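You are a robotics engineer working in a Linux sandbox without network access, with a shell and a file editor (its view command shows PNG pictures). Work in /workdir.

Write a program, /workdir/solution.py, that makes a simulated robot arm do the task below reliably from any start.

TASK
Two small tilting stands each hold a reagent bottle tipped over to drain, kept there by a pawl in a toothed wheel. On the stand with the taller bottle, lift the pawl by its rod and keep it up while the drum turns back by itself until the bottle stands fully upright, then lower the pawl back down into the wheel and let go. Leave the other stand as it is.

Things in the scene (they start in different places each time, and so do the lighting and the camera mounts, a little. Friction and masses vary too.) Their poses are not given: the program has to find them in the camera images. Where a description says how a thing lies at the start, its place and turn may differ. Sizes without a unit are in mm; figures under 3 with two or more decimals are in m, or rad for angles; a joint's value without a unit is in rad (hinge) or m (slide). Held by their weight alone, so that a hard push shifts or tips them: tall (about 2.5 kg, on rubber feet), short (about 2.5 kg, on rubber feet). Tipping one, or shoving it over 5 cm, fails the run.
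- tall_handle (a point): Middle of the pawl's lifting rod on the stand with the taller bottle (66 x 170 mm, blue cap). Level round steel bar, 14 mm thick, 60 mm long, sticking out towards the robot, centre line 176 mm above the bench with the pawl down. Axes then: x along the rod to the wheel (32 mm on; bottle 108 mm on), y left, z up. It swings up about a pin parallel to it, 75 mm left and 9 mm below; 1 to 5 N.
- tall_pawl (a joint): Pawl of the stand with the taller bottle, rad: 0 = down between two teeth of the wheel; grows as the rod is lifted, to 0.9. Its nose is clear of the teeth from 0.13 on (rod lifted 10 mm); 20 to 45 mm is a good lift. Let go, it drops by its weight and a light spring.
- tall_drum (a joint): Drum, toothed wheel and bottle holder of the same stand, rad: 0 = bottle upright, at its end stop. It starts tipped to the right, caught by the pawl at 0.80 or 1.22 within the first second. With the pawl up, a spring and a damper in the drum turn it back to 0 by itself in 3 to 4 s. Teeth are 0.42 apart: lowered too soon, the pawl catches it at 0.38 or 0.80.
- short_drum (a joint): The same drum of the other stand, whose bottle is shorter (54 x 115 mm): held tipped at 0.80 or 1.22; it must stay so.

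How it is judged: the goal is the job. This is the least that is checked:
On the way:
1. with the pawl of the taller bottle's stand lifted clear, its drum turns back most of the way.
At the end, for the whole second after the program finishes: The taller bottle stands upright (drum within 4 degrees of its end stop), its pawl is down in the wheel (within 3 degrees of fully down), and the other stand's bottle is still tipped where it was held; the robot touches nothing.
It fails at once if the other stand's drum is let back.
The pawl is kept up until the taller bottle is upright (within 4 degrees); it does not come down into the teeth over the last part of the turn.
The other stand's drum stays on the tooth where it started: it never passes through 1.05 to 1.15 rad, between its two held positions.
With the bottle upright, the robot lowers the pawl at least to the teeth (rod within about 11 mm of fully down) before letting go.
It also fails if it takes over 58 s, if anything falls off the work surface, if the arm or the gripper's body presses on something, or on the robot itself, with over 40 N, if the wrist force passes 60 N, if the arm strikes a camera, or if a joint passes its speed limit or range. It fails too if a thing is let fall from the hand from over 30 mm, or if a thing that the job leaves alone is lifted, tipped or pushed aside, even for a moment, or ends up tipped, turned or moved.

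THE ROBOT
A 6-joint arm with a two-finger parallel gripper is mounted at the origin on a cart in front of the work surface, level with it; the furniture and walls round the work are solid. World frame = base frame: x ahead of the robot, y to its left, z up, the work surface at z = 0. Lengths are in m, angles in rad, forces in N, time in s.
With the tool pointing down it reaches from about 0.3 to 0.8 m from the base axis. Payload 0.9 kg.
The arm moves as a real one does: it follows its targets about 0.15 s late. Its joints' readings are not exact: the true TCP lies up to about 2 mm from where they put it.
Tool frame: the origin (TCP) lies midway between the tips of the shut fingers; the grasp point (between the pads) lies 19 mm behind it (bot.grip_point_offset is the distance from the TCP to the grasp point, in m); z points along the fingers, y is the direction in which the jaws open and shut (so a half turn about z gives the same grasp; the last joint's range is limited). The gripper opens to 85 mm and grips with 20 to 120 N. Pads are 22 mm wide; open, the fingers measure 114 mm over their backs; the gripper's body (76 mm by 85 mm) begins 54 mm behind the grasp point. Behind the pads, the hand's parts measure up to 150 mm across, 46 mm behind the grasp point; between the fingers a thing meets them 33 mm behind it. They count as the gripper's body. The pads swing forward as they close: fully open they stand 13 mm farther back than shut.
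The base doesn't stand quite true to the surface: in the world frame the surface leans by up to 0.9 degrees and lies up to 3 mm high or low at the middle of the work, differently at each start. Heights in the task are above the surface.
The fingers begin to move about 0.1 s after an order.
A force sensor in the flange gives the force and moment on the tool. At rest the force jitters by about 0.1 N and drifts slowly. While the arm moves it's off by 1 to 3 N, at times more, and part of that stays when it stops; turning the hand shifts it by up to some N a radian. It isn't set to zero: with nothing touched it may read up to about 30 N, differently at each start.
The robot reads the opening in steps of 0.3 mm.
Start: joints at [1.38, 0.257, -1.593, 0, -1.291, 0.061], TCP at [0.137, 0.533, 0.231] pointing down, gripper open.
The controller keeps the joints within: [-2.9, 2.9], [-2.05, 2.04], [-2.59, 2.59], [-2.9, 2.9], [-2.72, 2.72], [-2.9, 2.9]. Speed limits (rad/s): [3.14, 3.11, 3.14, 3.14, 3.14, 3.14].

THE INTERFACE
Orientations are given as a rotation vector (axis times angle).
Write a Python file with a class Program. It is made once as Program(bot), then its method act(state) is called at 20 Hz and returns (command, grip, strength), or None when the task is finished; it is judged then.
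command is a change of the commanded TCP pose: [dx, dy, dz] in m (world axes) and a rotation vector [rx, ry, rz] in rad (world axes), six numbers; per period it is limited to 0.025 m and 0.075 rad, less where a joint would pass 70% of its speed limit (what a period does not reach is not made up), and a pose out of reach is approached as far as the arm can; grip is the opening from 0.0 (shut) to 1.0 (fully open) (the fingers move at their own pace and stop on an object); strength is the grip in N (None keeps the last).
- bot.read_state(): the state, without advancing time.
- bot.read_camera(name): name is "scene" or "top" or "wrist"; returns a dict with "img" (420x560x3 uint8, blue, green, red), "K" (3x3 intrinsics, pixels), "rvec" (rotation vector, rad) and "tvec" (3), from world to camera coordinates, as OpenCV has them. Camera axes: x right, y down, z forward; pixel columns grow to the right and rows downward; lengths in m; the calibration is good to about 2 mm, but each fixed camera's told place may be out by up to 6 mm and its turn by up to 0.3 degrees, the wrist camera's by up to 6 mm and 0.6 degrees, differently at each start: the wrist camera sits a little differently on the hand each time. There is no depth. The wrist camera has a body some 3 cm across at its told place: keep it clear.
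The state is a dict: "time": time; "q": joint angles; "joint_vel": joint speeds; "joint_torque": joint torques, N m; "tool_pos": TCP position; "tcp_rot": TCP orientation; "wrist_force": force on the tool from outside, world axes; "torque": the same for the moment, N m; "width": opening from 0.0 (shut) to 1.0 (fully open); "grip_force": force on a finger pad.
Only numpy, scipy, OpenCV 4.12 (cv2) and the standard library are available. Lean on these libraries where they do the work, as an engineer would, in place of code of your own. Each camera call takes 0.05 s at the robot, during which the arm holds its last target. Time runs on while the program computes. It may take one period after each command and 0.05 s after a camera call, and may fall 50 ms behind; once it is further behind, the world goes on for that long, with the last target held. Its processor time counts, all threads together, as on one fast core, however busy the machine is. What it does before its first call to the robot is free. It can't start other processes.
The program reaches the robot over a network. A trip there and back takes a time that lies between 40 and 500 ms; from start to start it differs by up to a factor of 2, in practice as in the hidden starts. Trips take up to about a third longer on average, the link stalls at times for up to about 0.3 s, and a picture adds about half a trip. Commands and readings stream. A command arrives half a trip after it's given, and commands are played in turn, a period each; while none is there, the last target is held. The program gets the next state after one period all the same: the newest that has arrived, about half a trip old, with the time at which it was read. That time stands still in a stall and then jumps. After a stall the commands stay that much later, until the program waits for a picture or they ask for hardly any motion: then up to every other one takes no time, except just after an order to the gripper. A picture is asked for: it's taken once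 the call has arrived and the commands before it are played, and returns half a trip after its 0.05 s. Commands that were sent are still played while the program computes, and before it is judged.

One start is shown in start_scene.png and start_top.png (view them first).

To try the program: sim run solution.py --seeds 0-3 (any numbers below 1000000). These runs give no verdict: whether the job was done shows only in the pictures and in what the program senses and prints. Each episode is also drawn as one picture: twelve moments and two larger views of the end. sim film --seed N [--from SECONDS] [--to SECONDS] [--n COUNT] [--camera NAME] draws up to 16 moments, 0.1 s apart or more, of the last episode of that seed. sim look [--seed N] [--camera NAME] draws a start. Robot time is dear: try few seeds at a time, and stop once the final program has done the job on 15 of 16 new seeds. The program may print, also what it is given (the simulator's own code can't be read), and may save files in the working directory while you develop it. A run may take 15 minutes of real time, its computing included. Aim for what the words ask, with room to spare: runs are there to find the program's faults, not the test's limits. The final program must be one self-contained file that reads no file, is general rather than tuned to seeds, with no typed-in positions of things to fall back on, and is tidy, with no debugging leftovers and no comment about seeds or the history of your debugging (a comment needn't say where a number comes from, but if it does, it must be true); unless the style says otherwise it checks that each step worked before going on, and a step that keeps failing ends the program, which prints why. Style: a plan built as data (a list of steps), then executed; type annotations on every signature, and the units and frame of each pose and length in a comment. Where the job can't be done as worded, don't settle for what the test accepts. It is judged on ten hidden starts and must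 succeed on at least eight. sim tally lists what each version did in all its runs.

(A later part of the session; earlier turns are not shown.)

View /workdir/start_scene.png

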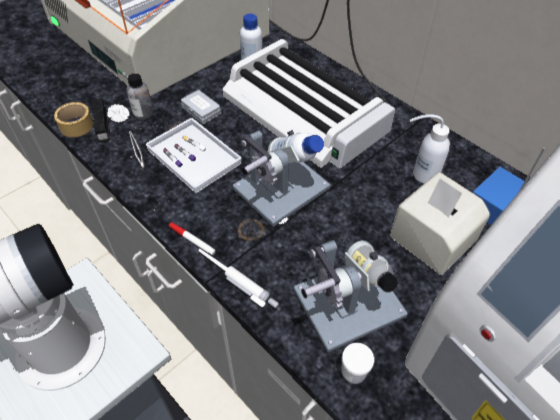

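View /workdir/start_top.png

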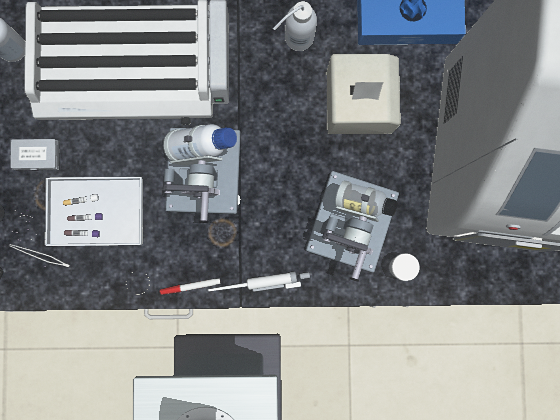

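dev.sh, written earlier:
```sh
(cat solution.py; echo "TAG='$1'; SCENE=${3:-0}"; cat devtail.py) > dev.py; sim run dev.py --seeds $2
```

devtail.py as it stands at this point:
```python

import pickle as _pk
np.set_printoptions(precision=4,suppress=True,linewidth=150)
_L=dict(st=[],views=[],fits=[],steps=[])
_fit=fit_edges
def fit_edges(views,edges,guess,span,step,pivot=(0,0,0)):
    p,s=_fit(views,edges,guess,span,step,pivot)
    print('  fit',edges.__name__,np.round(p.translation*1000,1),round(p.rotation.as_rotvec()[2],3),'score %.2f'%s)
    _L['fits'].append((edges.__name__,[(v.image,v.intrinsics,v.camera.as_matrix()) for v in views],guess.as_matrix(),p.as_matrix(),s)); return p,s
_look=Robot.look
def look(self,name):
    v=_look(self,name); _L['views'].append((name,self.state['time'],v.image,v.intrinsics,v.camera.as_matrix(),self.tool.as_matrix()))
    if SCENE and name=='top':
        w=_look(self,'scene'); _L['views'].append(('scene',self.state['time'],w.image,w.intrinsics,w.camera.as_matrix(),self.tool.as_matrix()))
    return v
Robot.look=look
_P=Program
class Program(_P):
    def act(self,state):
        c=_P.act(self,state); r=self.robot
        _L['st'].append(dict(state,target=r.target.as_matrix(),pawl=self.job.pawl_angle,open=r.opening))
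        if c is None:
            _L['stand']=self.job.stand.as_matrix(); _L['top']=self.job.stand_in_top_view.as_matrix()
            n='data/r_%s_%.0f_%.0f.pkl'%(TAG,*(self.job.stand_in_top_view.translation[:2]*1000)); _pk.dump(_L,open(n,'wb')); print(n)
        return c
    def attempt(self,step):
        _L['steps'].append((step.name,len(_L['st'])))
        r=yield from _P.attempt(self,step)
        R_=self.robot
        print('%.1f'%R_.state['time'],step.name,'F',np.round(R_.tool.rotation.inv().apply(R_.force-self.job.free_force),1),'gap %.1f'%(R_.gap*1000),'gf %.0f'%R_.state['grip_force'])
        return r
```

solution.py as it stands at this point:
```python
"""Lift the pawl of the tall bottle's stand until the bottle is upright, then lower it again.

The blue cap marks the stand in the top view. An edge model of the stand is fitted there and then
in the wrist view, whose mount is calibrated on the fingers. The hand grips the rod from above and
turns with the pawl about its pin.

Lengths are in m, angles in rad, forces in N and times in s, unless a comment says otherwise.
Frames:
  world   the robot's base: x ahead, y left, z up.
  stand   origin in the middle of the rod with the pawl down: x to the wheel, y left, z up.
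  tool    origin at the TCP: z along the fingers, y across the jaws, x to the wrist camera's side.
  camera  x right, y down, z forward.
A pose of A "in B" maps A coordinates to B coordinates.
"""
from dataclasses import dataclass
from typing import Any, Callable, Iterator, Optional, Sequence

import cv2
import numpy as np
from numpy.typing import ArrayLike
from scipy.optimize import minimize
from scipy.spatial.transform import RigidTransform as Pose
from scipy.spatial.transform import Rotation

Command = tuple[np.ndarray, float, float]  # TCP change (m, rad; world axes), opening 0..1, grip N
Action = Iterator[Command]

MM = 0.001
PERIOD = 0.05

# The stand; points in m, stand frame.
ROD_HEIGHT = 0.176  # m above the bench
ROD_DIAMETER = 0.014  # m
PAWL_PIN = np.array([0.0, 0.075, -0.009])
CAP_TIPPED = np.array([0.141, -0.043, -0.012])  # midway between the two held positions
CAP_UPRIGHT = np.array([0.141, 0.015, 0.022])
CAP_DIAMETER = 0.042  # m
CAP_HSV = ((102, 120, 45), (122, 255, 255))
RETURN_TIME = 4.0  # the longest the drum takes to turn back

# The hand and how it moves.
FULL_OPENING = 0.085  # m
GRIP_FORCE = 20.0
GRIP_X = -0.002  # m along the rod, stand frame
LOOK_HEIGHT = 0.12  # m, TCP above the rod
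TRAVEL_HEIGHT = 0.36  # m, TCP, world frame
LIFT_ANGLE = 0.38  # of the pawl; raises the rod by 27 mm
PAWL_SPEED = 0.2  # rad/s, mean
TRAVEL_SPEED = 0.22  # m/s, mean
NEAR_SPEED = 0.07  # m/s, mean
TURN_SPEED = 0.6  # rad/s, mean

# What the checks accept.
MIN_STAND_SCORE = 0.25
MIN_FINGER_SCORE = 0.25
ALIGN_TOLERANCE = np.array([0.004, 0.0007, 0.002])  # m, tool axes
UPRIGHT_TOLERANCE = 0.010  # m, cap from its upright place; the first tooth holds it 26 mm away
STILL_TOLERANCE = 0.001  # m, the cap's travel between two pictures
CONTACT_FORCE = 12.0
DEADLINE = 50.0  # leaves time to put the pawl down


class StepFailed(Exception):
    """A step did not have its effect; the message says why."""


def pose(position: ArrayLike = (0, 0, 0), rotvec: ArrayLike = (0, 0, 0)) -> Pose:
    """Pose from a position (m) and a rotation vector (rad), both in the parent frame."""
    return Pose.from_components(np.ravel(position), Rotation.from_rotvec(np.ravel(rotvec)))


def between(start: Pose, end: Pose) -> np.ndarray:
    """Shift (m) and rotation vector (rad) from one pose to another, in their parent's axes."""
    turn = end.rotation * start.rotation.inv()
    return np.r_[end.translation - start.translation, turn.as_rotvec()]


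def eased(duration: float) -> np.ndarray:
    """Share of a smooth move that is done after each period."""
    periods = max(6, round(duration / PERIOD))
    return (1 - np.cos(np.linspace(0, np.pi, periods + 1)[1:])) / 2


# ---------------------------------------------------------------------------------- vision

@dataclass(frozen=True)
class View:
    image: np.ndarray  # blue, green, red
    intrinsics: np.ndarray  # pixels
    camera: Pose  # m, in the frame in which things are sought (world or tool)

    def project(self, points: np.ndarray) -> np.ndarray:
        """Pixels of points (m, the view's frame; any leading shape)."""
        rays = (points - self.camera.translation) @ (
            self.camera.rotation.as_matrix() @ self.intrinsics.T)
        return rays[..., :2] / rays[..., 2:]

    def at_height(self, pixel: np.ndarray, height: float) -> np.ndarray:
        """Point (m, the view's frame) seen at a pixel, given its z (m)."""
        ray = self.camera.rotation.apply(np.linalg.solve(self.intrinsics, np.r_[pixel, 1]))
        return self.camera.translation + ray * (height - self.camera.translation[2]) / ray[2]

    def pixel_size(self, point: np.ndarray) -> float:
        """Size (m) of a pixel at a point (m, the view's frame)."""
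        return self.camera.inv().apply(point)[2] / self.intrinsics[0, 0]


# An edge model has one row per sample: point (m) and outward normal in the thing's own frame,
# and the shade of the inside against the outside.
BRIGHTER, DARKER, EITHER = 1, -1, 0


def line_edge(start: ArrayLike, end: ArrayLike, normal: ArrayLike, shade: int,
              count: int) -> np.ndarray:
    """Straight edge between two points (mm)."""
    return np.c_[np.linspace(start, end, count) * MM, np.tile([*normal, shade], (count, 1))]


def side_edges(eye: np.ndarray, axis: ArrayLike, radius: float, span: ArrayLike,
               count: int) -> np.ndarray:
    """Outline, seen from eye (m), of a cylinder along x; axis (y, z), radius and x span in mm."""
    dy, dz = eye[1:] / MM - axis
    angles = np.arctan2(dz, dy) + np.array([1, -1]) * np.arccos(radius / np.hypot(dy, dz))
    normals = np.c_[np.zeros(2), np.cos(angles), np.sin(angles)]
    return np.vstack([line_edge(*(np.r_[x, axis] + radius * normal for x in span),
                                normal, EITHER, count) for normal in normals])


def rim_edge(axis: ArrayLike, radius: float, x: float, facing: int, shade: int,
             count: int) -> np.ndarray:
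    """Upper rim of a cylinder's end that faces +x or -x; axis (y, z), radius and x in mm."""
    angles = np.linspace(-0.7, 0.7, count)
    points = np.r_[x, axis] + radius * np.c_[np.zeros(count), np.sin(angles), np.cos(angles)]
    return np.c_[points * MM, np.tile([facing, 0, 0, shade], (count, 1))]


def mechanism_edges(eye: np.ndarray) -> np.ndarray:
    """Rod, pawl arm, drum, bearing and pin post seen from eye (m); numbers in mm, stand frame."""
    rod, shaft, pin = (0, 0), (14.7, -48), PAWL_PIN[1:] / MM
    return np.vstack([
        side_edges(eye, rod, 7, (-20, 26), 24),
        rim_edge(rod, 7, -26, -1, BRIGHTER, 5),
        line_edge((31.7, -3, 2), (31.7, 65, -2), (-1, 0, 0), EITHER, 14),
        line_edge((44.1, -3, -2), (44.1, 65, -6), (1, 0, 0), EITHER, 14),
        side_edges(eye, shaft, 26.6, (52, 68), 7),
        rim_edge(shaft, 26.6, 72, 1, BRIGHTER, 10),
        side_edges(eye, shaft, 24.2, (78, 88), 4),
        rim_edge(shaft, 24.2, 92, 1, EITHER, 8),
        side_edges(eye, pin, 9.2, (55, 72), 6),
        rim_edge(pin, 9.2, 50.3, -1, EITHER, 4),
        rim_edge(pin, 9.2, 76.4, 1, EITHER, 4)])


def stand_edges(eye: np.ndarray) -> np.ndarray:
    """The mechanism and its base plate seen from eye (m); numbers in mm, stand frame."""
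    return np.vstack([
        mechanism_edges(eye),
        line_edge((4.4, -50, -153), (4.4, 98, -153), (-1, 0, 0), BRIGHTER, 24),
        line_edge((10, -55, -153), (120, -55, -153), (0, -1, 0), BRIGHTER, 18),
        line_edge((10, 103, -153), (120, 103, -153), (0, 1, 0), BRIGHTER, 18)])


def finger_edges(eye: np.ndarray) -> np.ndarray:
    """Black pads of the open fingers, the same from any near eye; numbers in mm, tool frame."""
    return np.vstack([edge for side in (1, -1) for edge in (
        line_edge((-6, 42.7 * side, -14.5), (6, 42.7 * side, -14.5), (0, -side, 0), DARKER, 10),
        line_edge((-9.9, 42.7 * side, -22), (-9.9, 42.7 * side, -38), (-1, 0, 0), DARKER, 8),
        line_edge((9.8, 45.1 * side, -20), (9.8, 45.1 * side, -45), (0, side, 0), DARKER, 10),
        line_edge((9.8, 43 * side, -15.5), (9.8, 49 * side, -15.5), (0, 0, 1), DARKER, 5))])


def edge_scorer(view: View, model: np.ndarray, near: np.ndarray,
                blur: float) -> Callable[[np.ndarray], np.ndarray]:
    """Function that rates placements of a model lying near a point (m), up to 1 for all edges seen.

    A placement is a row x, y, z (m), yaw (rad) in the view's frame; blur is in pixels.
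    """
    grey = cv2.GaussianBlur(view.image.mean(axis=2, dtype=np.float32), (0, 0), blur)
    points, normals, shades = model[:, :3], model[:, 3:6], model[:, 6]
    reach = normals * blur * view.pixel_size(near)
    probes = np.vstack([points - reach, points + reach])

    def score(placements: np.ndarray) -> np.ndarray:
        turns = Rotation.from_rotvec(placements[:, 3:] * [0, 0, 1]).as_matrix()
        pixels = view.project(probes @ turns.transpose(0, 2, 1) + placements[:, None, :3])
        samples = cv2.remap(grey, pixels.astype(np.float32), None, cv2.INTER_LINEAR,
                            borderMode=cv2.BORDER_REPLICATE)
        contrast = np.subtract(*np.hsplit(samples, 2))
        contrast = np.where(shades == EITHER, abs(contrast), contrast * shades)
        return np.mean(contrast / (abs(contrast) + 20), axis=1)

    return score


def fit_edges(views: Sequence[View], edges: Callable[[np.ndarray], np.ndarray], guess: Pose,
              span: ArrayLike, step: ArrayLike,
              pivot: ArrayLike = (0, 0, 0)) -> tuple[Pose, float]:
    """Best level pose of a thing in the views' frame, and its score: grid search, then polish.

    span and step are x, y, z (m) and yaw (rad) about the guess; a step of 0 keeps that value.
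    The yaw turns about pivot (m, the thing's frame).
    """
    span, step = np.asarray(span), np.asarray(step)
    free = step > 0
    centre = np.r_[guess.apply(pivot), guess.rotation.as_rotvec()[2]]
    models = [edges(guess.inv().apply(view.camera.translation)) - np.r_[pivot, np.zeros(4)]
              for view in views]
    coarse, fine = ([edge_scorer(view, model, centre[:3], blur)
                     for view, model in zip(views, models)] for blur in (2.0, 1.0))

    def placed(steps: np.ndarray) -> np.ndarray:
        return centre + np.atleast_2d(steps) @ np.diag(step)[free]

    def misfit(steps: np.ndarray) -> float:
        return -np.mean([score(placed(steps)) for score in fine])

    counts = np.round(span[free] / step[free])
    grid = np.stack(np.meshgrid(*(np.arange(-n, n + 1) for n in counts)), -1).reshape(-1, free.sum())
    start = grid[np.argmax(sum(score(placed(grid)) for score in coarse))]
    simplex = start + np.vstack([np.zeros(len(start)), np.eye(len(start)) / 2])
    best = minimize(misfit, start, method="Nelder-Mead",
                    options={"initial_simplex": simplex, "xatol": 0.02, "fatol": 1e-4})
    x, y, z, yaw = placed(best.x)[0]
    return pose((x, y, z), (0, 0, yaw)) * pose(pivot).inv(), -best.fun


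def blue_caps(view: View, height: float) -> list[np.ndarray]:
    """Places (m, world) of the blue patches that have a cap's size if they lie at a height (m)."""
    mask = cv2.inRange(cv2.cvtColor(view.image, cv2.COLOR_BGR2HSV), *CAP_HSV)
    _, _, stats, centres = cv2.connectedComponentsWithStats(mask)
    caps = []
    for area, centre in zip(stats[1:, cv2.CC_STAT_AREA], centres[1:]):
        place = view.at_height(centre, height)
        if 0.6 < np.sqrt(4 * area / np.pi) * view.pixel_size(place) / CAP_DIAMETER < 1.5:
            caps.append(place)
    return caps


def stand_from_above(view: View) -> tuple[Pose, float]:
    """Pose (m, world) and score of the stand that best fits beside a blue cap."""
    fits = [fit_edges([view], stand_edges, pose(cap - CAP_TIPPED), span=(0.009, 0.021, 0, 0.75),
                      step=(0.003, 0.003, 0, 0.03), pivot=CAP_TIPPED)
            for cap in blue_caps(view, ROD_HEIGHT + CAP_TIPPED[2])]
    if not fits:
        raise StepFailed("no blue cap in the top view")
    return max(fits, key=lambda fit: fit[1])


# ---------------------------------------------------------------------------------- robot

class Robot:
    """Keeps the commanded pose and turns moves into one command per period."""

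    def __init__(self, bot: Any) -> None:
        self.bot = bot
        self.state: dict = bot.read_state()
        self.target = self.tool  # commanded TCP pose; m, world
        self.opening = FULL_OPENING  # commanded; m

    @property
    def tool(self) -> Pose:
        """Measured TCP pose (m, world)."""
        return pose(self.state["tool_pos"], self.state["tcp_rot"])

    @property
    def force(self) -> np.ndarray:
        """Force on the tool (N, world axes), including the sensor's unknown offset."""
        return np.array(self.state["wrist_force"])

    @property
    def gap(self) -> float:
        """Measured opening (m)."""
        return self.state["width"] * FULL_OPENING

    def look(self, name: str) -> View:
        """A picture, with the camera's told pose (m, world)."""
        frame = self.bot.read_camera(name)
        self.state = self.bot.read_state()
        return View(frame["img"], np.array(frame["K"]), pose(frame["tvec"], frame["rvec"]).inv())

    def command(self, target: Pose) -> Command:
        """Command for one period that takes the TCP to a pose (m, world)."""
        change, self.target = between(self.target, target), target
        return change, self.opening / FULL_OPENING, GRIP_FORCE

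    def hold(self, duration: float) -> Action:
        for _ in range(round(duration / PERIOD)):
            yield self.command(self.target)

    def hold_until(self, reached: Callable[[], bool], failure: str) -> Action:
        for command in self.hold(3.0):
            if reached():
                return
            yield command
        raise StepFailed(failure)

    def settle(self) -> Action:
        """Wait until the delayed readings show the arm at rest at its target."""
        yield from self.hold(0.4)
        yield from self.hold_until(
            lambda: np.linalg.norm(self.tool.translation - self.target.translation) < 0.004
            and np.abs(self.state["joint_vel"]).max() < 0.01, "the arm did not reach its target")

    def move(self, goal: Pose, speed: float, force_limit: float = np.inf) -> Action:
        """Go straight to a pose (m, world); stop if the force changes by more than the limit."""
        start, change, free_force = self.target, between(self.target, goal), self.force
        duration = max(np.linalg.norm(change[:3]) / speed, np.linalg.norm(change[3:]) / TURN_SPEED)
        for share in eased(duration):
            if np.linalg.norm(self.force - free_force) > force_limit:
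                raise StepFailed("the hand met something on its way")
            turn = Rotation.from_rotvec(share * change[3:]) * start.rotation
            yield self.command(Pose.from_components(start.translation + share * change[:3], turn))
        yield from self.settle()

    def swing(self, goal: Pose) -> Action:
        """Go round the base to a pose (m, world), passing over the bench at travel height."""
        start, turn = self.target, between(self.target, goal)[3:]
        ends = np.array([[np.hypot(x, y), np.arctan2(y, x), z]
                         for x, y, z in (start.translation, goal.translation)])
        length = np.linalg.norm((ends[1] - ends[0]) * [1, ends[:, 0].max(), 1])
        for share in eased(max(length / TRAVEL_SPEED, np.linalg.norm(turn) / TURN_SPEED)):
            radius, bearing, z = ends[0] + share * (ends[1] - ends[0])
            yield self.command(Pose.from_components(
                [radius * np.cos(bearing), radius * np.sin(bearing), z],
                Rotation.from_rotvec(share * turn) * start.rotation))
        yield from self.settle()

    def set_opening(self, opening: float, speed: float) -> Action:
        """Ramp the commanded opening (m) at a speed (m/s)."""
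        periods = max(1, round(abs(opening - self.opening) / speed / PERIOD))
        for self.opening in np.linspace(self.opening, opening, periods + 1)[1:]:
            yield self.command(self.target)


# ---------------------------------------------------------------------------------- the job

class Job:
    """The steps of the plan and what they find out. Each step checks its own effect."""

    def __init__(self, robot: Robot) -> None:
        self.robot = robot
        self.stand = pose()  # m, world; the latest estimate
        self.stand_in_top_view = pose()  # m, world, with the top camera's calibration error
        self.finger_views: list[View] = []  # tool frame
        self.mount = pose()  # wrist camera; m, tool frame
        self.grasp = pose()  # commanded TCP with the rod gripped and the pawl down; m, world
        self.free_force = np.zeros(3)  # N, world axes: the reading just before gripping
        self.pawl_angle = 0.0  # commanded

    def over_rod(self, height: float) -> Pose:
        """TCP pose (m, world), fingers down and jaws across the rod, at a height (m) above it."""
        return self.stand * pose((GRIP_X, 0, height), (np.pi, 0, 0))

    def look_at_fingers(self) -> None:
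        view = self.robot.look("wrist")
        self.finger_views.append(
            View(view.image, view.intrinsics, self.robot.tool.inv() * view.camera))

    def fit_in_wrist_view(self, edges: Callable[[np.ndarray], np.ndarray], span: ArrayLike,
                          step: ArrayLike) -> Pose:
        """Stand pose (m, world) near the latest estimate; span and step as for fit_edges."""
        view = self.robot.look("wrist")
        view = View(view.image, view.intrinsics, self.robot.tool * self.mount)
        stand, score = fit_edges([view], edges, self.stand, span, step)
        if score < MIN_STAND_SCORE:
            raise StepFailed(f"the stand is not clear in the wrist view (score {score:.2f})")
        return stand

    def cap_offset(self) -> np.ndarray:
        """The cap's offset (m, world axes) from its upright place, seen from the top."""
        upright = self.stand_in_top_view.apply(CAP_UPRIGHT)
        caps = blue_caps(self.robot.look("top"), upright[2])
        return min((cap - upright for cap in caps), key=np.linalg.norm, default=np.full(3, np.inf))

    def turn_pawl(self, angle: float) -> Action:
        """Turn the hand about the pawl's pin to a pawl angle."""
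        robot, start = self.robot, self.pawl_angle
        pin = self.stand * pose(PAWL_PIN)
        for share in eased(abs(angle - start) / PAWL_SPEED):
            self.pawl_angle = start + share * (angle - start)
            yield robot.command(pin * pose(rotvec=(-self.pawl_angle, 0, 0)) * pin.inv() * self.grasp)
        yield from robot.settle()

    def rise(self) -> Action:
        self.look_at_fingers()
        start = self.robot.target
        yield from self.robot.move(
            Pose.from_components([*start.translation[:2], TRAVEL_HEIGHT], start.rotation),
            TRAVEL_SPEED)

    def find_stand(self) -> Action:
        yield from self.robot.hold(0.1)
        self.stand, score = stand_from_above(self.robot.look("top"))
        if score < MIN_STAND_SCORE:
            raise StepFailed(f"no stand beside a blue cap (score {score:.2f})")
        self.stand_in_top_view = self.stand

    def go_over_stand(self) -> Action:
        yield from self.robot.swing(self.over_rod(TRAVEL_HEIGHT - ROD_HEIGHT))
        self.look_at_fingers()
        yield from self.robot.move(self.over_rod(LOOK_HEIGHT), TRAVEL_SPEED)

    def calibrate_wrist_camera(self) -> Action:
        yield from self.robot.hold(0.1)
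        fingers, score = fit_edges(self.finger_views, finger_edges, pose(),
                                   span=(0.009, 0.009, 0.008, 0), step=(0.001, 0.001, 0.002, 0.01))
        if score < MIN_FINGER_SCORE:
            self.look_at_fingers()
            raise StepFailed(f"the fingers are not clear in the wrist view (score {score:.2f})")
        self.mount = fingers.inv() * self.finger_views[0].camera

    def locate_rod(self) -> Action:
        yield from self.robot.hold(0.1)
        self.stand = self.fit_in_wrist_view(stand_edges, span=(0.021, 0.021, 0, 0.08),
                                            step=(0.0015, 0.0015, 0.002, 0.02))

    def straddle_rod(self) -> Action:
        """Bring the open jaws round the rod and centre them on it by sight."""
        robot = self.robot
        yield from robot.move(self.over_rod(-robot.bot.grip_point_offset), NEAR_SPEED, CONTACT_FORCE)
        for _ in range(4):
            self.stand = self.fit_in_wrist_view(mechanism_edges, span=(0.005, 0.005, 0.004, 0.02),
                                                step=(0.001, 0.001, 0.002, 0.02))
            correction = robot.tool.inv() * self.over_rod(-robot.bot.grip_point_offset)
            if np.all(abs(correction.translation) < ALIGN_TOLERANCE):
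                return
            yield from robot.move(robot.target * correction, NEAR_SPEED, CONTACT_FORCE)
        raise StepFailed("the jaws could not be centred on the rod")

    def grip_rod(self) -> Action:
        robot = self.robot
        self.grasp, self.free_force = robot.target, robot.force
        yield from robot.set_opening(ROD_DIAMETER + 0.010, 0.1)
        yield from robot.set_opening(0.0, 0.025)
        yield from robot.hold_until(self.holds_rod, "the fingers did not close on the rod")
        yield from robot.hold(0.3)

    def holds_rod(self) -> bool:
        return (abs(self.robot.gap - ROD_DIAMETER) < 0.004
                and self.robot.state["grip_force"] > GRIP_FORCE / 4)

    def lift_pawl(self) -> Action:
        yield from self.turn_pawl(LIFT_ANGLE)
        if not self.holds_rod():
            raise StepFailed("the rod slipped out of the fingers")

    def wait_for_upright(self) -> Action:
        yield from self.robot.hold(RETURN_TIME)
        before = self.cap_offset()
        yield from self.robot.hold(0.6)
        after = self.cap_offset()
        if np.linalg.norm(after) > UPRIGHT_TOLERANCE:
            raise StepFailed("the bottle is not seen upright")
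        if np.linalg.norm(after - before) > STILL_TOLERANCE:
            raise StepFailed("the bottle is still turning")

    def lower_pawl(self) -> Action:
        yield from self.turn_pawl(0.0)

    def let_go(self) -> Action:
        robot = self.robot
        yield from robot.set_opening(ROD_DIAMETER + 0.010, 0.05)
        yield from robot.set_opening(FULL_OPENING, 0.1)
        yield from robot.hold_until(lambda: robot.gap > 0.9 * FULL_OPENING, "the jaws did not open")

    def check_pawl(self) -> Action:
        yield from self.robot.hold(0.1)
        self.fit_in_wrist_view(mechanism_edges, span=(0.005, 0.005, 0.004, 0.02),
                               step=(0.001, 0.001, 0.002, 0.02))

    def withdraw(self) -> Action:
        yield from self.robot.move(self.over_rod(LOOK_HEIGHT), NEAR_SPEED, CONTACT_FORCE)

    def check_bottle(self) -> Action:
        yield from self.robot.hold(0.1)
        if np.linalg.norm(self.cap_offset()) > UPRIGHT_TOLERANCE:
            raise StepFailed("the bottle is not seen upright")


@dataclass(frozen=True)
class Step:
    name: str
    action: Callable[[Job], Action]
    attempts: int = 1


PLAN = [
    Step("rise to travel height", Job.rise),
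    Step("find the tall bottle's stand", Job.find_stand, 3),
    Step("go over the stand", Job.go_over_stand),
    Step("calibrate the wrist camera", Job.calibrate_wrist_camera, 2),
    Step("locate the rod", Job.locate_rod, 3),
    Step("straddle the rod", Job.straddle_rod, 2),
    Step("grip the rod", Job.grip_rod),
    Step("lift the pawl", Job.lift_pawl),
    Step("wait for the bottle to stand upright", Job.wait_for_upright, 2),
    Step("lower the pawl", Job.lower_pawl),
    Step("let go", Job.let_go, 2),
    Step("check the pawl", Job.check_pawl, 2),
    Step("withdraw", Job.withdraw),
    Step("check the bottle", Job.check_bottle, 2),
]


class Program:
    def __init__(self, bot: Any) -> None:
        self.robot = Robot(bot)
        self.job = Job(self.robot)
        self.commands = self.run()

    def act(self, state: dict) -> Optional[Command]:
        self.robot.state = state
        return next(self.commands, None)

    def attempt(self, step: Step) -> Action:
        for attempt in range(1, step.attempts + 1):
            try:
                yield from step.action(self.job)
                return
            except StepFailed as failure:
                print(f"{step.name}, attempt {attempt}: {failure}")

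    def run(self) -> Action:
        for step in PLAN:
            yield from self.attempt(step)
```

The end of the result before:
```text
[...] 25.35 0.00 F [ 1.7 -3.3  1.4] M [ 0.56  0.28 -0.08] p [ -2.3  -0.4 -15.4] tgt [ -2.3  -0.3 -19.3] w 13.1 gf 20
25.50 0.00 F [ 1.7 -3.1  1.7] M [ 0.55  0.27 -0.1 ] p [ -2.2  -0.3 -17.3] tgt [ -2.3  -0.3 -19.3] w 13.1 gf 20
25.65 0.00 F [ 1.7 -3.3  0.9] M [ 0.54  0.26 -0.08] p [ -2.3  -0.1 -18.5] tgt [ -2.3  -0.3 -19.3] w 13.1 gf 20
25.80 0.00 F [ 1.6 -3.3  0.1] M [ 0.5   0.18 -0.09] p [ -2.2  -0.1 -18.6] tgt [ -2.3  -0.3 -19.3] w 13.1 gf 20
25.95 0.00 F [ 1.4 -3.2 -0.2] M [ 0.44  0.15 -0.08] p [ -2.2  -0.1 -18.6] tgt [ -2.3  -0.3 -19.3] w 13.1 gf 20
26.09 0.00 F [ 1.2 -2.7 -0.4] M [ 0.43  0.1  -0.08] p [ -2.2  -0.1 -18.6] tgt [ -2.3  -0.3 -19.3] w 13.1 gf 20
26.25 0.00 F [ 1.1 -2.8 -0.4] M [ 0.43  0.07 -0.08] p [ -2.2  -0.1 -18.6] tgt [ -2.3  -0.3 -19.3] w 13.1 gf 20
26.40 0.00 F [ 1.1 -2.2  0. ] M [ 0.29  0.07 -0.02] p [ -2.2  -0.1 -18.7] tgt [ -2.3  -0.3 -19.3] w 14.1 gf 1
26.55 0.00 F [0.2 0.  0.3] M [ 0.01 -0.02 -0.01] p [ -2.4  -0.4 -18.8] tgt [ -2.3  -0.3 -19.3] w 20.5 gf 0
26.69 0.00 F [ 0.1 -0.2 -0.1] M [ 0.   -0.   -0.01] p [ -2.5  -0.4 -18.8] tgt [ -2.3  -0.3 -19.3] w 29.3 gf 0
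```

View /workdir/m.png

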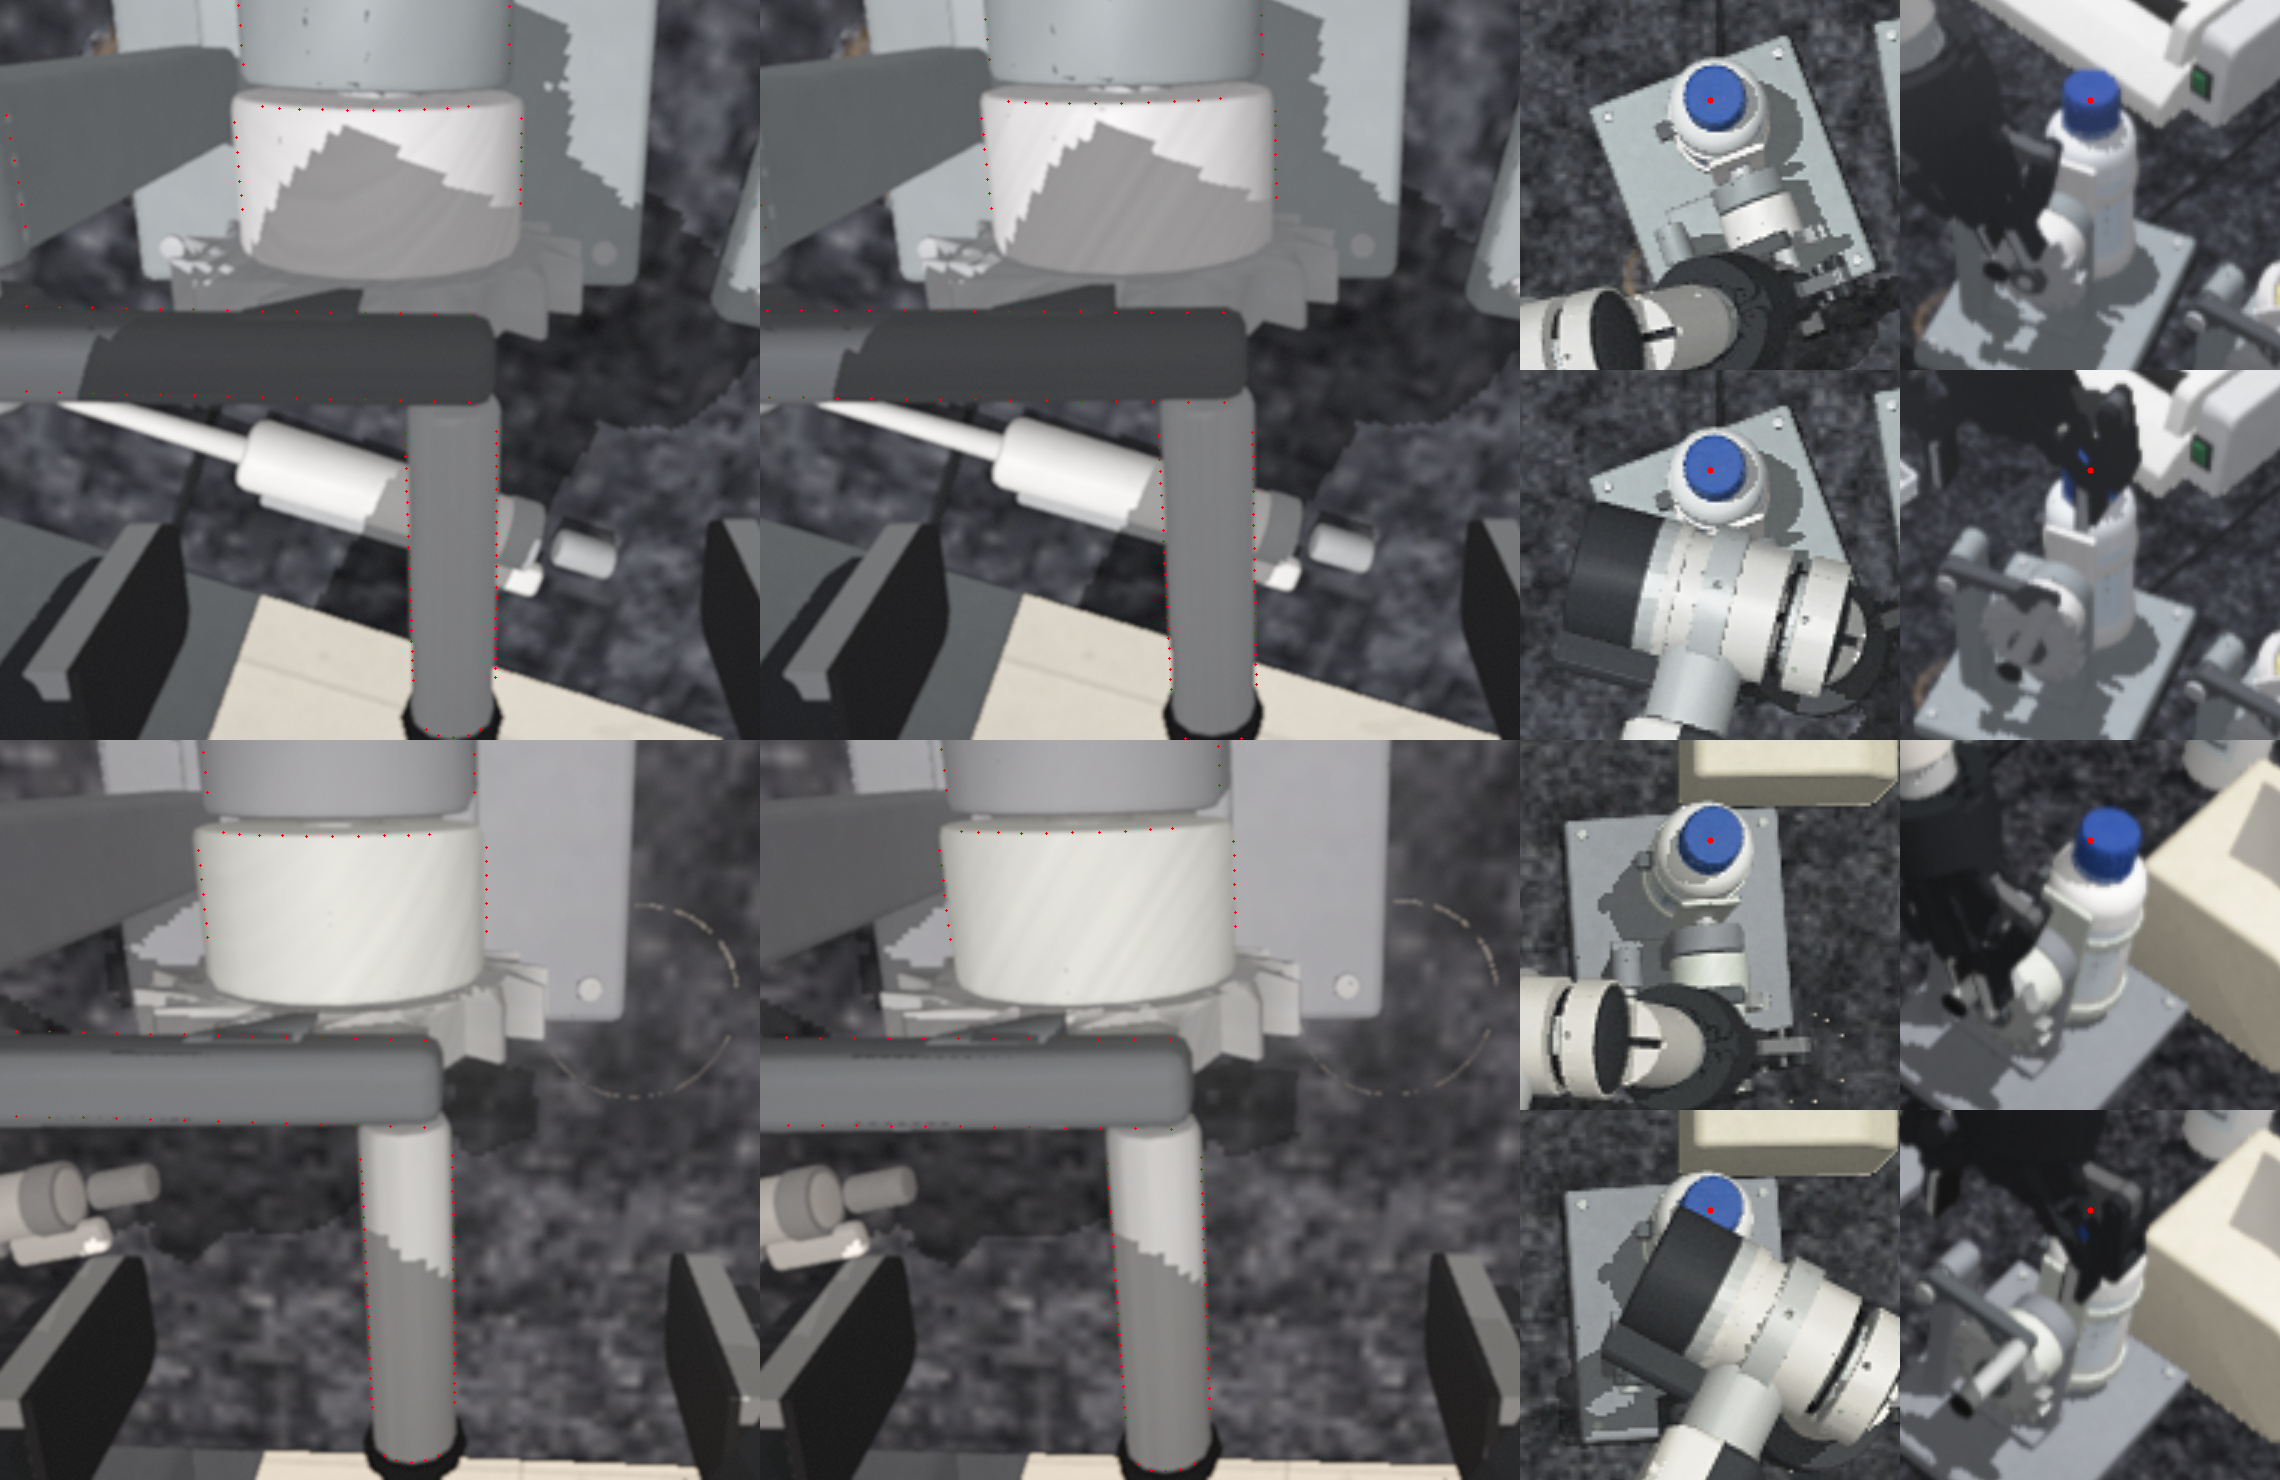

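```bash
cd /workdir; python3 - <<'E'
s=open('solution.py').read()
a=s.index('class Job:')
s=s[:a]+'''class Job:
    """The steps of the plan and what they find out. Each step checks its own effect."""

    def __init__(self, robot: Robot) -> None:
        self.robot = robot
        self.stand = pose()  # m, world; the latest estimate
        self.stand_in_top_view = pose()  # m, world, with the top camera's calibration error
        self.finger_views: list[View] = []  # tool frame
        self.mount = pose()  # wrist camera; m, tool frame
        self.free_force = np.zeros(3)  # N, world axes: the reading just before gripping
        self.give = np.zeros(3)  # m, tool axes: how far the hand has yielded to the rod
        self.pawl_angle = 0.0  # commanded
        self.at_rod = False

    def over_rod(self, height: float) -> Pose:
        """TCP pose (m, world), fingers down and jaws across the rod, at a height (m) above it."""
        return self.stand * pose((GRIP_X, 0, height), (np.pi, 0, 0))

    def grasp(self) -> Pose:
        """TCP pose (m, world) that has the lowered rod at the grasp point."""
        return self.over_rod(-self.robot.bot.grip_point_offset)

    def look_at_fingers(self) -> None:
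        view = self.robot.look("wrist")
        self.finger_views.append(replace(view, camera=self.robot.tool.inv() * view.camera))

    def refine_stand(self, edges: EdgeModel, span: ArrayLike, step: ArrayLike) -> None:
        """Update the stand's pose from the wrist view; span and step as for fit_edges."""
        view = self.robot.look("wrist")
        view = replace(view, camera=self.robot.tool * self.mount)
        stand, score = fit_edges([view], edges, self.stand, span, step)
        if score < MIN_STAND_SCORE:
            raise StepFailed(f"the stand is not clear in the wrist view (score {score:.2f})")
        self.stand = stand

    def cap_lean(self) -> float:
        """How far (m, stand y) the cap is from its upright place in the top view."""
        caps = blue_caps(self.robot.look("top"), ROD_HEIGHT + CAP_UPRIGHT[2])
        for cap in caps:
            along, across, _ = self.stand_in_top_view.inv().apply(cap) - CAP_UPRIGHT
            if abs(along) < CAP_DIAMETER / 2 and abs(across) < 2 * CAP_DIAMETER:
                return across
        raise StepFailed("the bottle's cap is hidden from the top camera")

    def holds_rod(self) -> bool:
        return (abs(self.robot.gap - ROD_DIAMETER) < 0.004
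                and self.robot.state["grip_force"] > GRIP_FORCE / 4)

    def load(self) -> np.ndarray:
        """Force (N, tool axes) of the gripped rod on the hand."""
        return self.robot.tool.rotation.inv().apply(self.robot.force - self.free_force)

    def turn_pawl(self, angle: float, duration: float) -> Action:
        """Turn the hand about the pawl's pin to a pawl angle, yielding to loads off that arc."""
        start, pin = self.pawl_angle, self.stand * pose(PAWL_PIN)
        grasp = pin.inv() * self.grasp()
        for share in eased(duration):
            load = self.load()
            if np.linalg.norm(load) > JAM_FORCE:
                raise StepFailed(f"the pawl resists with {np.linalg.norm(load):.0f} N")
            excess = (load - np.clip(load, -FORCE_DEADBAND, FORCE_DEADBAND)) * [1, 1, 0]
            self.give = np.clip(self.give + excess * COMPLIANCE * PERIOD, -MAX_GIVE, MAX_GIVE)
            self.pawl_angle = start + share * (angle - start)
            yield self.robot.command(
                pin * pose(rotvec=(-self.pawl_angle, 0, 0)) * grasp * pose(self.give))

    def hold_pawl(self, duration: float) -> Action:
        """Keep the pawl at its angle, then check that the rod is still in the fingers."""
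        yield from self.turn_pawl(self.pawl_angle, duration)
        if not self.holds_rod():
            raise StepFailed("the rod slipped out of the fingers")

    def rod_lift(self) -> float:
        """Height (m) of the measured grasp point above the lowered rod."""
        return (self.stand.inv() * self.robot.tool).apply(
            [0, 0, -self.robot.bot.grip_point_offset])[2]

    def rise(self) -> Action:
        self.look_at_fingers()
        start = self.robot.target
        yield from self.robot.move(
            Pose.from_components([*start.translation[:2], TRAVEL_HEIGHT], start.rotation),
            TRAVEL_SPEED)

    def find_stand(self) -> Action:
        yield from self.robot.hold(PAUSE)
        stand, score = stand_from_above(self.robot.look("top"))
        if score < MIN_TOP_SCORE:
            raise StepFailed(f"no stand beside a blue cap (score {score:.2f})")
        self.stand = self.stand_in_top_view = stand

    def go_over_stand(self) -> Action:
        yield from self.robot.swing(self.over_rod(TRAVEL_HEIGHT - ROD_HEIGHT))

    def calibrate_wrist_camera(self) -> Action:
        yield from self.robot.hold(PAUSE)
        self.look_at_fingers()
        fingers, score = fit_edges(self.finger_views, finger_edges, pose(),
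                                   span=(0.009, 0.009, 0.008, 0), step=(0.001, 0.001, 0.002, 0.01))
        if score < MIN_FINGER_SCORE:
            raise StepFailed(f"the fingers are not clear in the wrist view (score {score:.2f})")
        self.mount = fingers.inv() * self.finger_views[0].camera

    def locate_rod(self) -> Action:
        yield from self.robot.move(self.over_rod(LOOK_HEIGHT), TRAVEL_SPEED)
        self.refine_stand(stand_edges, span=(0.021, 0.021, 0, 0.08),
                          step=(0.0015, 0.0015, 0.002, 0.02))

    def straddle_rod(self) -> Action:
        """Bring the open jaws round the rod and check by sight that it is midway between them."""
        self.at_rod = True
        yield from self.robot.move(self.grasp(), NEAR_SPEED, CONTACT_FORCE)
        yield from self.robot.hold(CREEP_TIME)
        self.refine_stand(mechanism_edges, span=(0.005, 0.005, 0.004, 0.02),
                          step=(0.001, 0.001, 0.002, 0.02))
        error = (self.robot.tool.inv() * self.grasp()).translation
        if np.any(abs(error) > ALIGN_TOLERANCE):
            raise StepFailed(f"the jaws are {np.round(error / MM, 1)} mm off the rod")

    def grip_rod(self) -> Action:
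        robot = self.robot
        yield from robot.move(self.grasp(), NEAR_SPEED, CONTACT_FORCE)
        yield from robot.set_opening(NEAR_OPENING, FAST_JAWS)
        self.free_force, self.give = robot.force, np.zeros(3)
        yield from robot.set_opening(0.0, SLOW_JAWS)
        yield from robot.hold_until(self.holds_rod, "the fingers did not close on the rod")
        yield from self.hold_pawl(SETTLE_TIME)

    def lift_pawl(self) -> Action:
        yield from self.turn_pawl(LIFT_ANGLE, PAWL_TIME)
        yield from self.hold_pawl(RETURN_TIME)
        if self.rod_lift() < MIN_LIFT:
            raise StepFailed(f"the rod rose only {self.rod_lift() / MM:.0f} mm")

    def wait_for_upright(self) -> Action:
        before = self.cap_lean()
        yield from self.hold_pawl(SETTLE_TIME)
        after = self.cap_lean()
        if abs(after) > UPRIGHT_TOLERANCE or abs(after - before) > STILL_TOLERANCE:
            raise StepFailed(f"the cap went from {before / MM:.1f} to {after / MM:.1f} mm off upright")

    def lower_pawl(self) -> Action:
        if self.pawl_angle > 0:
            yield from self.turn_pawl(0.0, PAWL_TIME)
            yield from self.hold_pawl(SETTLE_TIME)
            yield from self.robot.hold_until(lambda: self.rod_lift() < DOWN_TOLERANCE,
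                                             "the rod did not come all the way down")

    def let_go(self) -> Action:
        robot = self.robot
        if robot.opening < NEAR_OPENING:
            yield from robot.set_opening(NEAR_OPENING, SLOW_JAWS)
        yield from robot.set_opening(FULL_OPENING, FAST_JAWS)
        yield from robot.hold_until(lambda: robot.gap > 0.9 * FULL_OPENING, "the jaws did not open")

    def withdraw(self) -> Action:
        """Rise clear of the rod, then draw back so that the top camera sees the bottle."""
        if self.at_rod:
            clear = self.over_rod(CLEAR_HEIGHT)
            yield from self.robot.move(clear, NEAR_SPEED, CONTACT_FORCE)
            self.at_rod = False
            yield from self.robot.move(pose(DRAW_BACK) * clear, TRAVEL_SPEED)

    def check_bottle(self) -> Action:
        yield from self.robot.hold(PAUSE)
        lean = self.cap_lean()
        if abs(lean) > UPRIGHT_TOLERANCE:
            raise StepFailed(f"the cap is {lean / MM:.0f} mm off upright")


@dataclass(frozen=True)
class Step:
    name: str
    action: Callable[[Job], Action]
    attempts: int = 1
    before_retry: tuple[Callable[[Job], Action], ...] = ()


PUT_BACK = [
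    Step("lower the pawl", Job.lower_pawl),
    Step("let go", Job.let_go, attempts=2),
    Step("withdraw", Job.withdraw),
]

PLAN = [
    Step("rise to travel height", Job.rise),
    Step("find the tall bottle's stand", Job.find_stand, attempts=3),
    Step("go over the stand", Job.go_over_stand),
    Step("calibrate the wrist camera", Job.calibrate_wrist_camera, attempts=2),
    Step("locate the rod", Job.locate_rod, attempts=3),
    Step("straddle the rod", Job.straddle_rod, attempts=4),
    Step("grip the rod", Job.grip_rod, attempts=2, before_retry=(Job.let_go, Job.straddle_rod)),
    Step("lift the pawl and keep it up", Job.lift_pawl),
    Step("see the bottle upright and still", Job.wait_for_upright, attempts=3),
    *PUT_BACK,
    Step("check the bottle", Job.check_bottle, attempts=2),
]


class Program:
    """Executes the plan. If a step keeps failing, says why, puts the pawl back and ends."""

    def __init__(self, bot: Any) -> None:
        self.robot = Robot(bot)
        self.job = Job(self.robot)
        self.commands = self.run()

    def act(self, state: dict) -> Optional[Command]:
        self.robot.state = state
        return next(self.commands, None)

    def execute(self, step: Step) -> Generator[Command, None, bool]:
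        """Try a step as often as it allows; returns whether it worked."""
        actions = (step.action,)
        for _ in range(step.attempts):
            try:
                for action in actions:
                    yield from action(self.job)
                return True
            except StepFailed as failure:
                reason, actions = failure, (*step.before_retry, step.action)
        print(f"Could not {step.name}: {reason}.")
        return False

    def run(self) -> Action:
        for step in PLAN:
            if not (yield from self.execute(step)):
                for tidy_up in PUT_BACK:
                    yield from self.execute(tidy_up)
                return
        print("Done: the tall bottle is upright and its pawl is down.")
'''
a=s.index('# The hand and how it moves.'); b=s.index('class StepFailed')
s=s[:a]+'''# The hand and how it moves.
FULL_OPENING = 0.085  # m
NEAR_OPENING = 0.024  # m; the jaws move slowly below this
FAST_JAWS, SLOW_JAWS = 0.1, 0.03  # m/s
GRIP_FORCE = 20.0
GRIP_X = -0.002  # m along the rod, stand frame
TRAVEL_HEIGHT = 0.36  # m, TCP, world frame
LOOK_HEIGHT = 0.12  # m, TCP above the rod
CLEAR_HEIGHT = 0.07  # m, TCP above the rod
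DRAW_BACK = (-0.05, 0.0, 0.0)  # m, world axes
TRAVEL_SPEED, NEAR_SPEED = 0.22, 0.08  # m/s, mean
TURN_SPEED = 0.6  # rad/s, mean
PAUSE = 0.1  # before a picture
CREEP_TIME = 0.5  # for the arm to close the last millimetre to its target

# Working the pawl.
LIFT_ANGLE = 0.38  # raises the rod by 27 mm
PAWL_TIME = 2.5  # to lift or lower it
SETTLE_TIME = 0.8
FORCE_DEADBAND = 2.0  # smaller loads may be sensor error
COMPLIANCE = 0.00018  # m/s per N beyond the deadband
MAX_GIVE = 0.003  # m

# What the checks accept.
MIN_TOP_SCORE, MIN_STAND_SCORE, MIN_FINGER_SCORE = 0.35, 0.25, 0.3
ALIGN_TOLERANCE = np.array([0.004, 0.0015, 0.004])  # m, tool axes
MIN_LIFT = 0.020  # m
DOWN_TOLERANCE = 0.003  # m
UPRIGHT_TOLERANCE = 0.010  # m, cap from its upright place; the last tooth holds it 26 mm away
STILL_TOLERANCE = 0.001  # m, the cap's travel between two pictures
CONTACT_FORCE = 12.0
JAM_FORCE = 25.0


'''+s[b:]
s=s.replace("import dataclass\n","import dataclass, replace\n").replace("Callable, Iterator","Callable, Generator, Iterator")
s=s.replace("Action = Iterator[Command]\n","Action = Iterator[Command]\nEdgeModel = Callable[[np.ndarray], np.ndarray]  # camera position (m, thing's frame) to edges\n")
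s=s.replace("edges: Callable[[np.ndarray], np.ndarray], guess","edges: EdgeModel, guess")
open('solution.py','w').write(s)
d=open('devtail.py').read().replace('attempt','execute')
d+='''
_init=StepFailed.__init__
def _i(self,*a): print('  !!',*a); _init(self,*a)
StepFailed.__init__=_i
_cl=Job.cap_lean
def cl(self):
    v=_cl(self); print('  lean %.1f'%(v*1000)); return v
Job.cap_lean=cl
'''
d=d.replace("'gf %.0f'%R_.state['grip_force'])","'gf %.0f'%R_.state['grip_force'],'give',np.round(self.job.give[:2]*1e3,1),'lift %.1f'%(self.job.rod_lift()*1e3))")
d=d.replace("        return r\n","        if step.name=='let go': self.job.mem=self.job.stand; self.job.refine_stand(mechanism_edges,(.005,.005,.004,.02),(.001,.001,.002,.02)); self.job.stand=self.job.mem\n        return r\n")
open('devtail.py','w').write(d)
E
bash dev.sh b 2-5
```

```text
seed 2: ran (32.04 s, 0.57 s of it while the program computed)
  peaks (forces smoothed over 0.04 s; joint_speed as a share of its limit): {'wrist_N': 6.71, 'joint_speed': 0.21}
  printed:
    1.4 rise to travel height F [-1.6  0.4  7.2] gap 85.1 gf 0 give [0. 0.] lift 378.7
      fit stand_edges [440.8 -59.1 176. ] 0.006 score 0.62
    1.9 find the tall bottle's stand F [-2.1  0.3  7.3] gap 85.1 gf 0 give [0. 0.] lift 203.5
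    6.1 go over the stand F [-2.3  2.4  7. ] gap 85.1 gf 0 give [0. 0.] lift 203.3
      fit finger_edges [-5.2  0.5  2. ] 0.007 score 0.68
    6.6 calibrate the wrist camera F [-2.6  2.8  7. ] gap 85.1 gf 0 give [0. 0.] lift 203.2
      fit stand_edges [437.4 -58.6 177.6] -0.008 score 0.49
    8.0 locate the rod F [-2.2  3.1  6.8] gap 85.1 gf 0 give [0. 0.] lift 137.8
      fit mechanism_edges [436.6 -59.2 177.7] -0.006 score 0.41
    11.2 straddle the rod F [-2.4  3.1  7. ] gap 85.1 gf 0 give [0. 0.] lift 0.5
    14.3 grip the rod F [-0.2  0.1 -0.5] gap 13.1 gf 20 give [0. 0.] lift 0.6
    20.8 lift the pawl and keep it up F [ 1.2 -2.   0.7] gap 13.1 gf 20 give [-0.6 -0.5] lift 27.6
      lean -2.5
      lean -2.5
    22.3 see the bottle upright and still F [ 1.2 -2.1  0.5] gap 13.1 gf 20 give [-0.6 -0.5] lift 27.6
    25.6 lower the pawl F [-2.9  4.5 -3.3] gap 13.1 gf 21 give [ 0.4 -0.1] lift 0.7
    27.3 let go F [-0.4  0.  -0.3] gap 81.1 gf 0 give [ 0.4 -0.1] lift 0.4
      fit mechanism_edges [436.5 -59.2 177.6] -0.007 score 0.41
    30.2 withdraw F [-0.  -0.8 -0.2] gap 85.1 gf 0 give [ 0.4 -0.1] lift 90.3
      lean -2.4
    30.6 check the bottle F [-0.4 -0.5 -0.1] gap 85.1 gf 0 give [ 0.4 -0.1] lift 89.5
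    Done: the tall bottle is upright and its pawl is down.
    data/r_b_441_-59.pkl
seed 3: ran (32.93 s, 0.8 s of it while the program computed)
  peaks (forces smoothed over 0.04 s; joint_speed as a share of its limit): {'wrist_N': 8.1, 'joint_speed': 0.2}
  printed:
    1.4 rise to travel height F [ 0.5  2.  -0.1] gap 85.1 gf 0 give [0. 0.] lift 377.9
      fit stand_edges [ 447.  -351.7  176. ] -0.184 score 0.60
    1.8 find the tall bottle's stand F [ 0.3  1.8 -0.1] gap 85.1 gf 0 give [0. 0.] lift 203.1
    7.5 go over the stand F [ 2.5  1.5 -0. ] gap 85.1 gf 0 give [0. 0.] lift 203.3
      fit finger_edges [-0.1 -0.1 -1.3] -0.005 score 0.65
    7.9 calibrate the wrist camera F [ 2.7  1.8 -0.2] gap 85.1 gf 0 give [0. 0.] lift 203.3
      fit stand_edges [ 448.9 -346.5  174.9] -0.156 score 0.38
    9.3 locate the rod F [ 2.3  1.7 -0.3] gap 85.1 gf 0 give [0. 0.] lift 140.3
      fit mechanism_edges [ 448.3 -347.4  175.9] -0.162 score 0.37
    12.5 straddle the rod F [ 2.2  1.6 -0.1] gap 85.1 gf 0 give [0. 0.] lift -0.3
    15.6 grip the rod F [-0.4  0.4  0.8] gap 13.1 gf 20 give [0. 0.] lift 0.5
    22.1 lift the pawl and keep it up F [-2.4 -0.3  1.5] gap 13.1 gf 20 give [-1.1 -1.7] lift 27.3
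      lean 3.2
      lean 3.3
    23.4 see the bottle upright and still F [-1.9  1.5  0.9] gap 13.1 gf 21 give [-1.1 -1.7] lift 27.2
    26.8 lower the pawl F [1.  5.2 2. ] gap 13.1 gf 20 give [-1.1  0.5] lift 2.3
    28.4 let go F [0.1 0.6 0.3] gap 81.1 gf 0 give [-1.1  0.5] lift 0.5
      fit mechanism_edges [ 448.1 -347.3  174.4] -0.161 score 0.37
    31.1 withdraw F [0.3 0.2 0.2] gap 85.1 gf 0 give [-1.1  0.5] lift 90.1
      lean 3.2
    31.6 check the bottle F [ 0.1 -0.1  0.5] gap 85.1 gf 0 give [-1.1  0.5] lift 89.5
    Done: the tall bottle is upright and its pawl is down.
    data/r_b_447_-352.pkl
seed 4: ran (31.82 s, 0.66 s of it while the program computed)
  peaks (forces smoothed over 0.04 s; joint_speed as a share of its limit): {'wrist_N': 6.58, 'joint_speed': 0.21}
  printed:
    1.2 rise to travel height F [-2. -5.  2.] gap 85.1 gf 0 give [0. 0.] lift 378.6
      fit stand_edges [ 415.9 -323.4  176. ] 0.224 score 0.67
    1.6 find the tall bottle's stand F [-2.  -5.3  1.5] gap 85.1 gf 0 give [0. 0.] lift 203.3
    7.2 go over the stand F [-4.5 -4.7  1.6] gap 85.1 gf 0 give [0. 0.] lift 203.3
      fit finger_edges [ 0.2 -0.2  6.2] -0.009 score 0.61
    7.5 calibrate the wrist camera F [-4.4 -4.9  1.7] gap 85.1 gf 0 give [0. 0.] lift 203.2
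      fit stand_edges [ 425.1 -323.4  180.6] 0.239 score 0.52
    8.8 locate the rod F [-4.7 -4.6  1.5] gap 85.1 gf 0 give [0. 0.] lift 134.9
      fit mechanism_edges [ 424.6 -323.3  179.4] 0.239 score 0.38
    11.8 straddle the rod F [-4.8 -5.2  1.3] gap 85.1 gf 0 give [0. 0.] lift 1.6
    14.9 grip the rod F [-0.4  1.5 -0.1] gap 13.1 gf 20 give [0. 0.] lift 0.5
    21.4 lift the pawl and keep it up F [-1.4 -1.3  2.9] gap 13.1 gf 20 give [0.3 0.2] lift 27.8
      lean 3.9
      lean 3.8
    22.7 see the bottle upright and still F [-1.6 -1.8  2.9] gap 13.1 gf 20 give [0.3 0.2] lift 27.8
    26.0 lower the pawl F [ 3.3  2.7 -1.2] gap 13.1 gf 20 give [-0.1  0.4] lift 0.7
    27.6 let go F [-0.3  0.3  0.1] gap 80.1 gf 0 give [-0.1  0.4] lift 0.2
      fit mechanism_edges [ 424.7 -323.6  180.8] 0.235 score 0.40
    30.1 withdraw F [-0.4  0.4  1. ] gap 85.1 gf 0 give [-0.1  0.4] lift 90.2
      lean 3.9
    30.5 check the bottle F [0.5 0.1 1.2] gap 85.1 gf 0 give [-0.1  0.4] lift 89.5
    Done: the tall bottle is upright and its pawl is down.
    data/r_b_416_-323.pkl
seed 5: ran (30.16 s, 0.64 s of it while the program computed)
  peaks (forces smoothed over 0.04 s; joint_speed as a share of its limit): {'wrist_N': 9.78, 'joint_speed': 0.21}
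  printed:
    1.2 rise to travel height F [-5.4  2.3  1.1] gap 85.1 gf 0 give [0. 0.] lift 378.6
      fit stand_edges [451.8 -32.5 176. ] 0.136 score 0.60
    1.5 find the tall bottle's stand F [-5.8  2.6  1.5] gap 85.1 gf 0 give [0. 0.] lift 203.3
    5.6 go over the stand F [3.7 7.5 1.4] gap 85.1 gf 0 give [0. 0.] lift 203.3
      fit finger_edges [3.5 1.2 4.2] 0.005 score 0.67
    6.0 calibrate the wrist camera F [3.7 7.4 1.3] gap 85.1 gf 0 give [0. 0.] lift 203.2
      fit stand_edges [454.8 -29.2 178.4] 0.169 score 0.46
    7.2 locate the rod F [3.3 7.1 1.1] gap 85.1 gf 0 give [0. 0.] lift 137.2
      fit mechanism_edges [453.2 -29.6 176.4] 0.162 score 0.43
    10.3 straddle the rod F [3.3 7.2 1.2] gap 85.1 gf 0 give [0. 0.] lift 2.5
    13.2 grip the rod F [-0.4  3.   0. ] gap 13.1 gf 20 give [0.  0.1] lift 0.6
    19.7 lift the pawl and keep it up F [0.4 0.  1.7] gap 13.1 gf 20 give [-0.6  0.2] lift 27.8
      lean 4.4
      lean 4.4
    21.0 see the bottle upright and still F [0.5 0.1 1.9] gap 13.1 gf 20 give [-0.6  0.2] lift 27.8
    24.3 lower the pawl F [-1.  -3.6 -4.6] gap 13.1 gf 21 give [0.3 1.1] lift 0.5
    25.9 let go F [-0.3  0.6  0. ] gap 77.0 gf 0 give [0.3 1.1] lift 0.2
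      fit mechanism_edges [453.3 -29.6 176.9] 0.162 score 0.44
    28.5 withdraw F [-0.2 -0.1  0.3] gap 85.1 gf 0 give [0.3 1.1] lift 90.1
      lean 4.2
    28.8 check the bottle F [-0.2  0.2  0.2] gap 85.1 gf 0 give [0.3 1.1] lift 89.5
    Done: the tall bottle is upright and its pawl is down.
    data/r_b_452_-32.pkl
seed 2 drawn, picture: /workdir/pics/film_11_2.png
seed 3 drawn, picture: /workdir/pics/film_11_3.png
seed 4 drawn, picture: /workdir/pics/film_11_4.png
seed 5 drawn, picture: /workdir/pics/film_11_5.png
4 run
```

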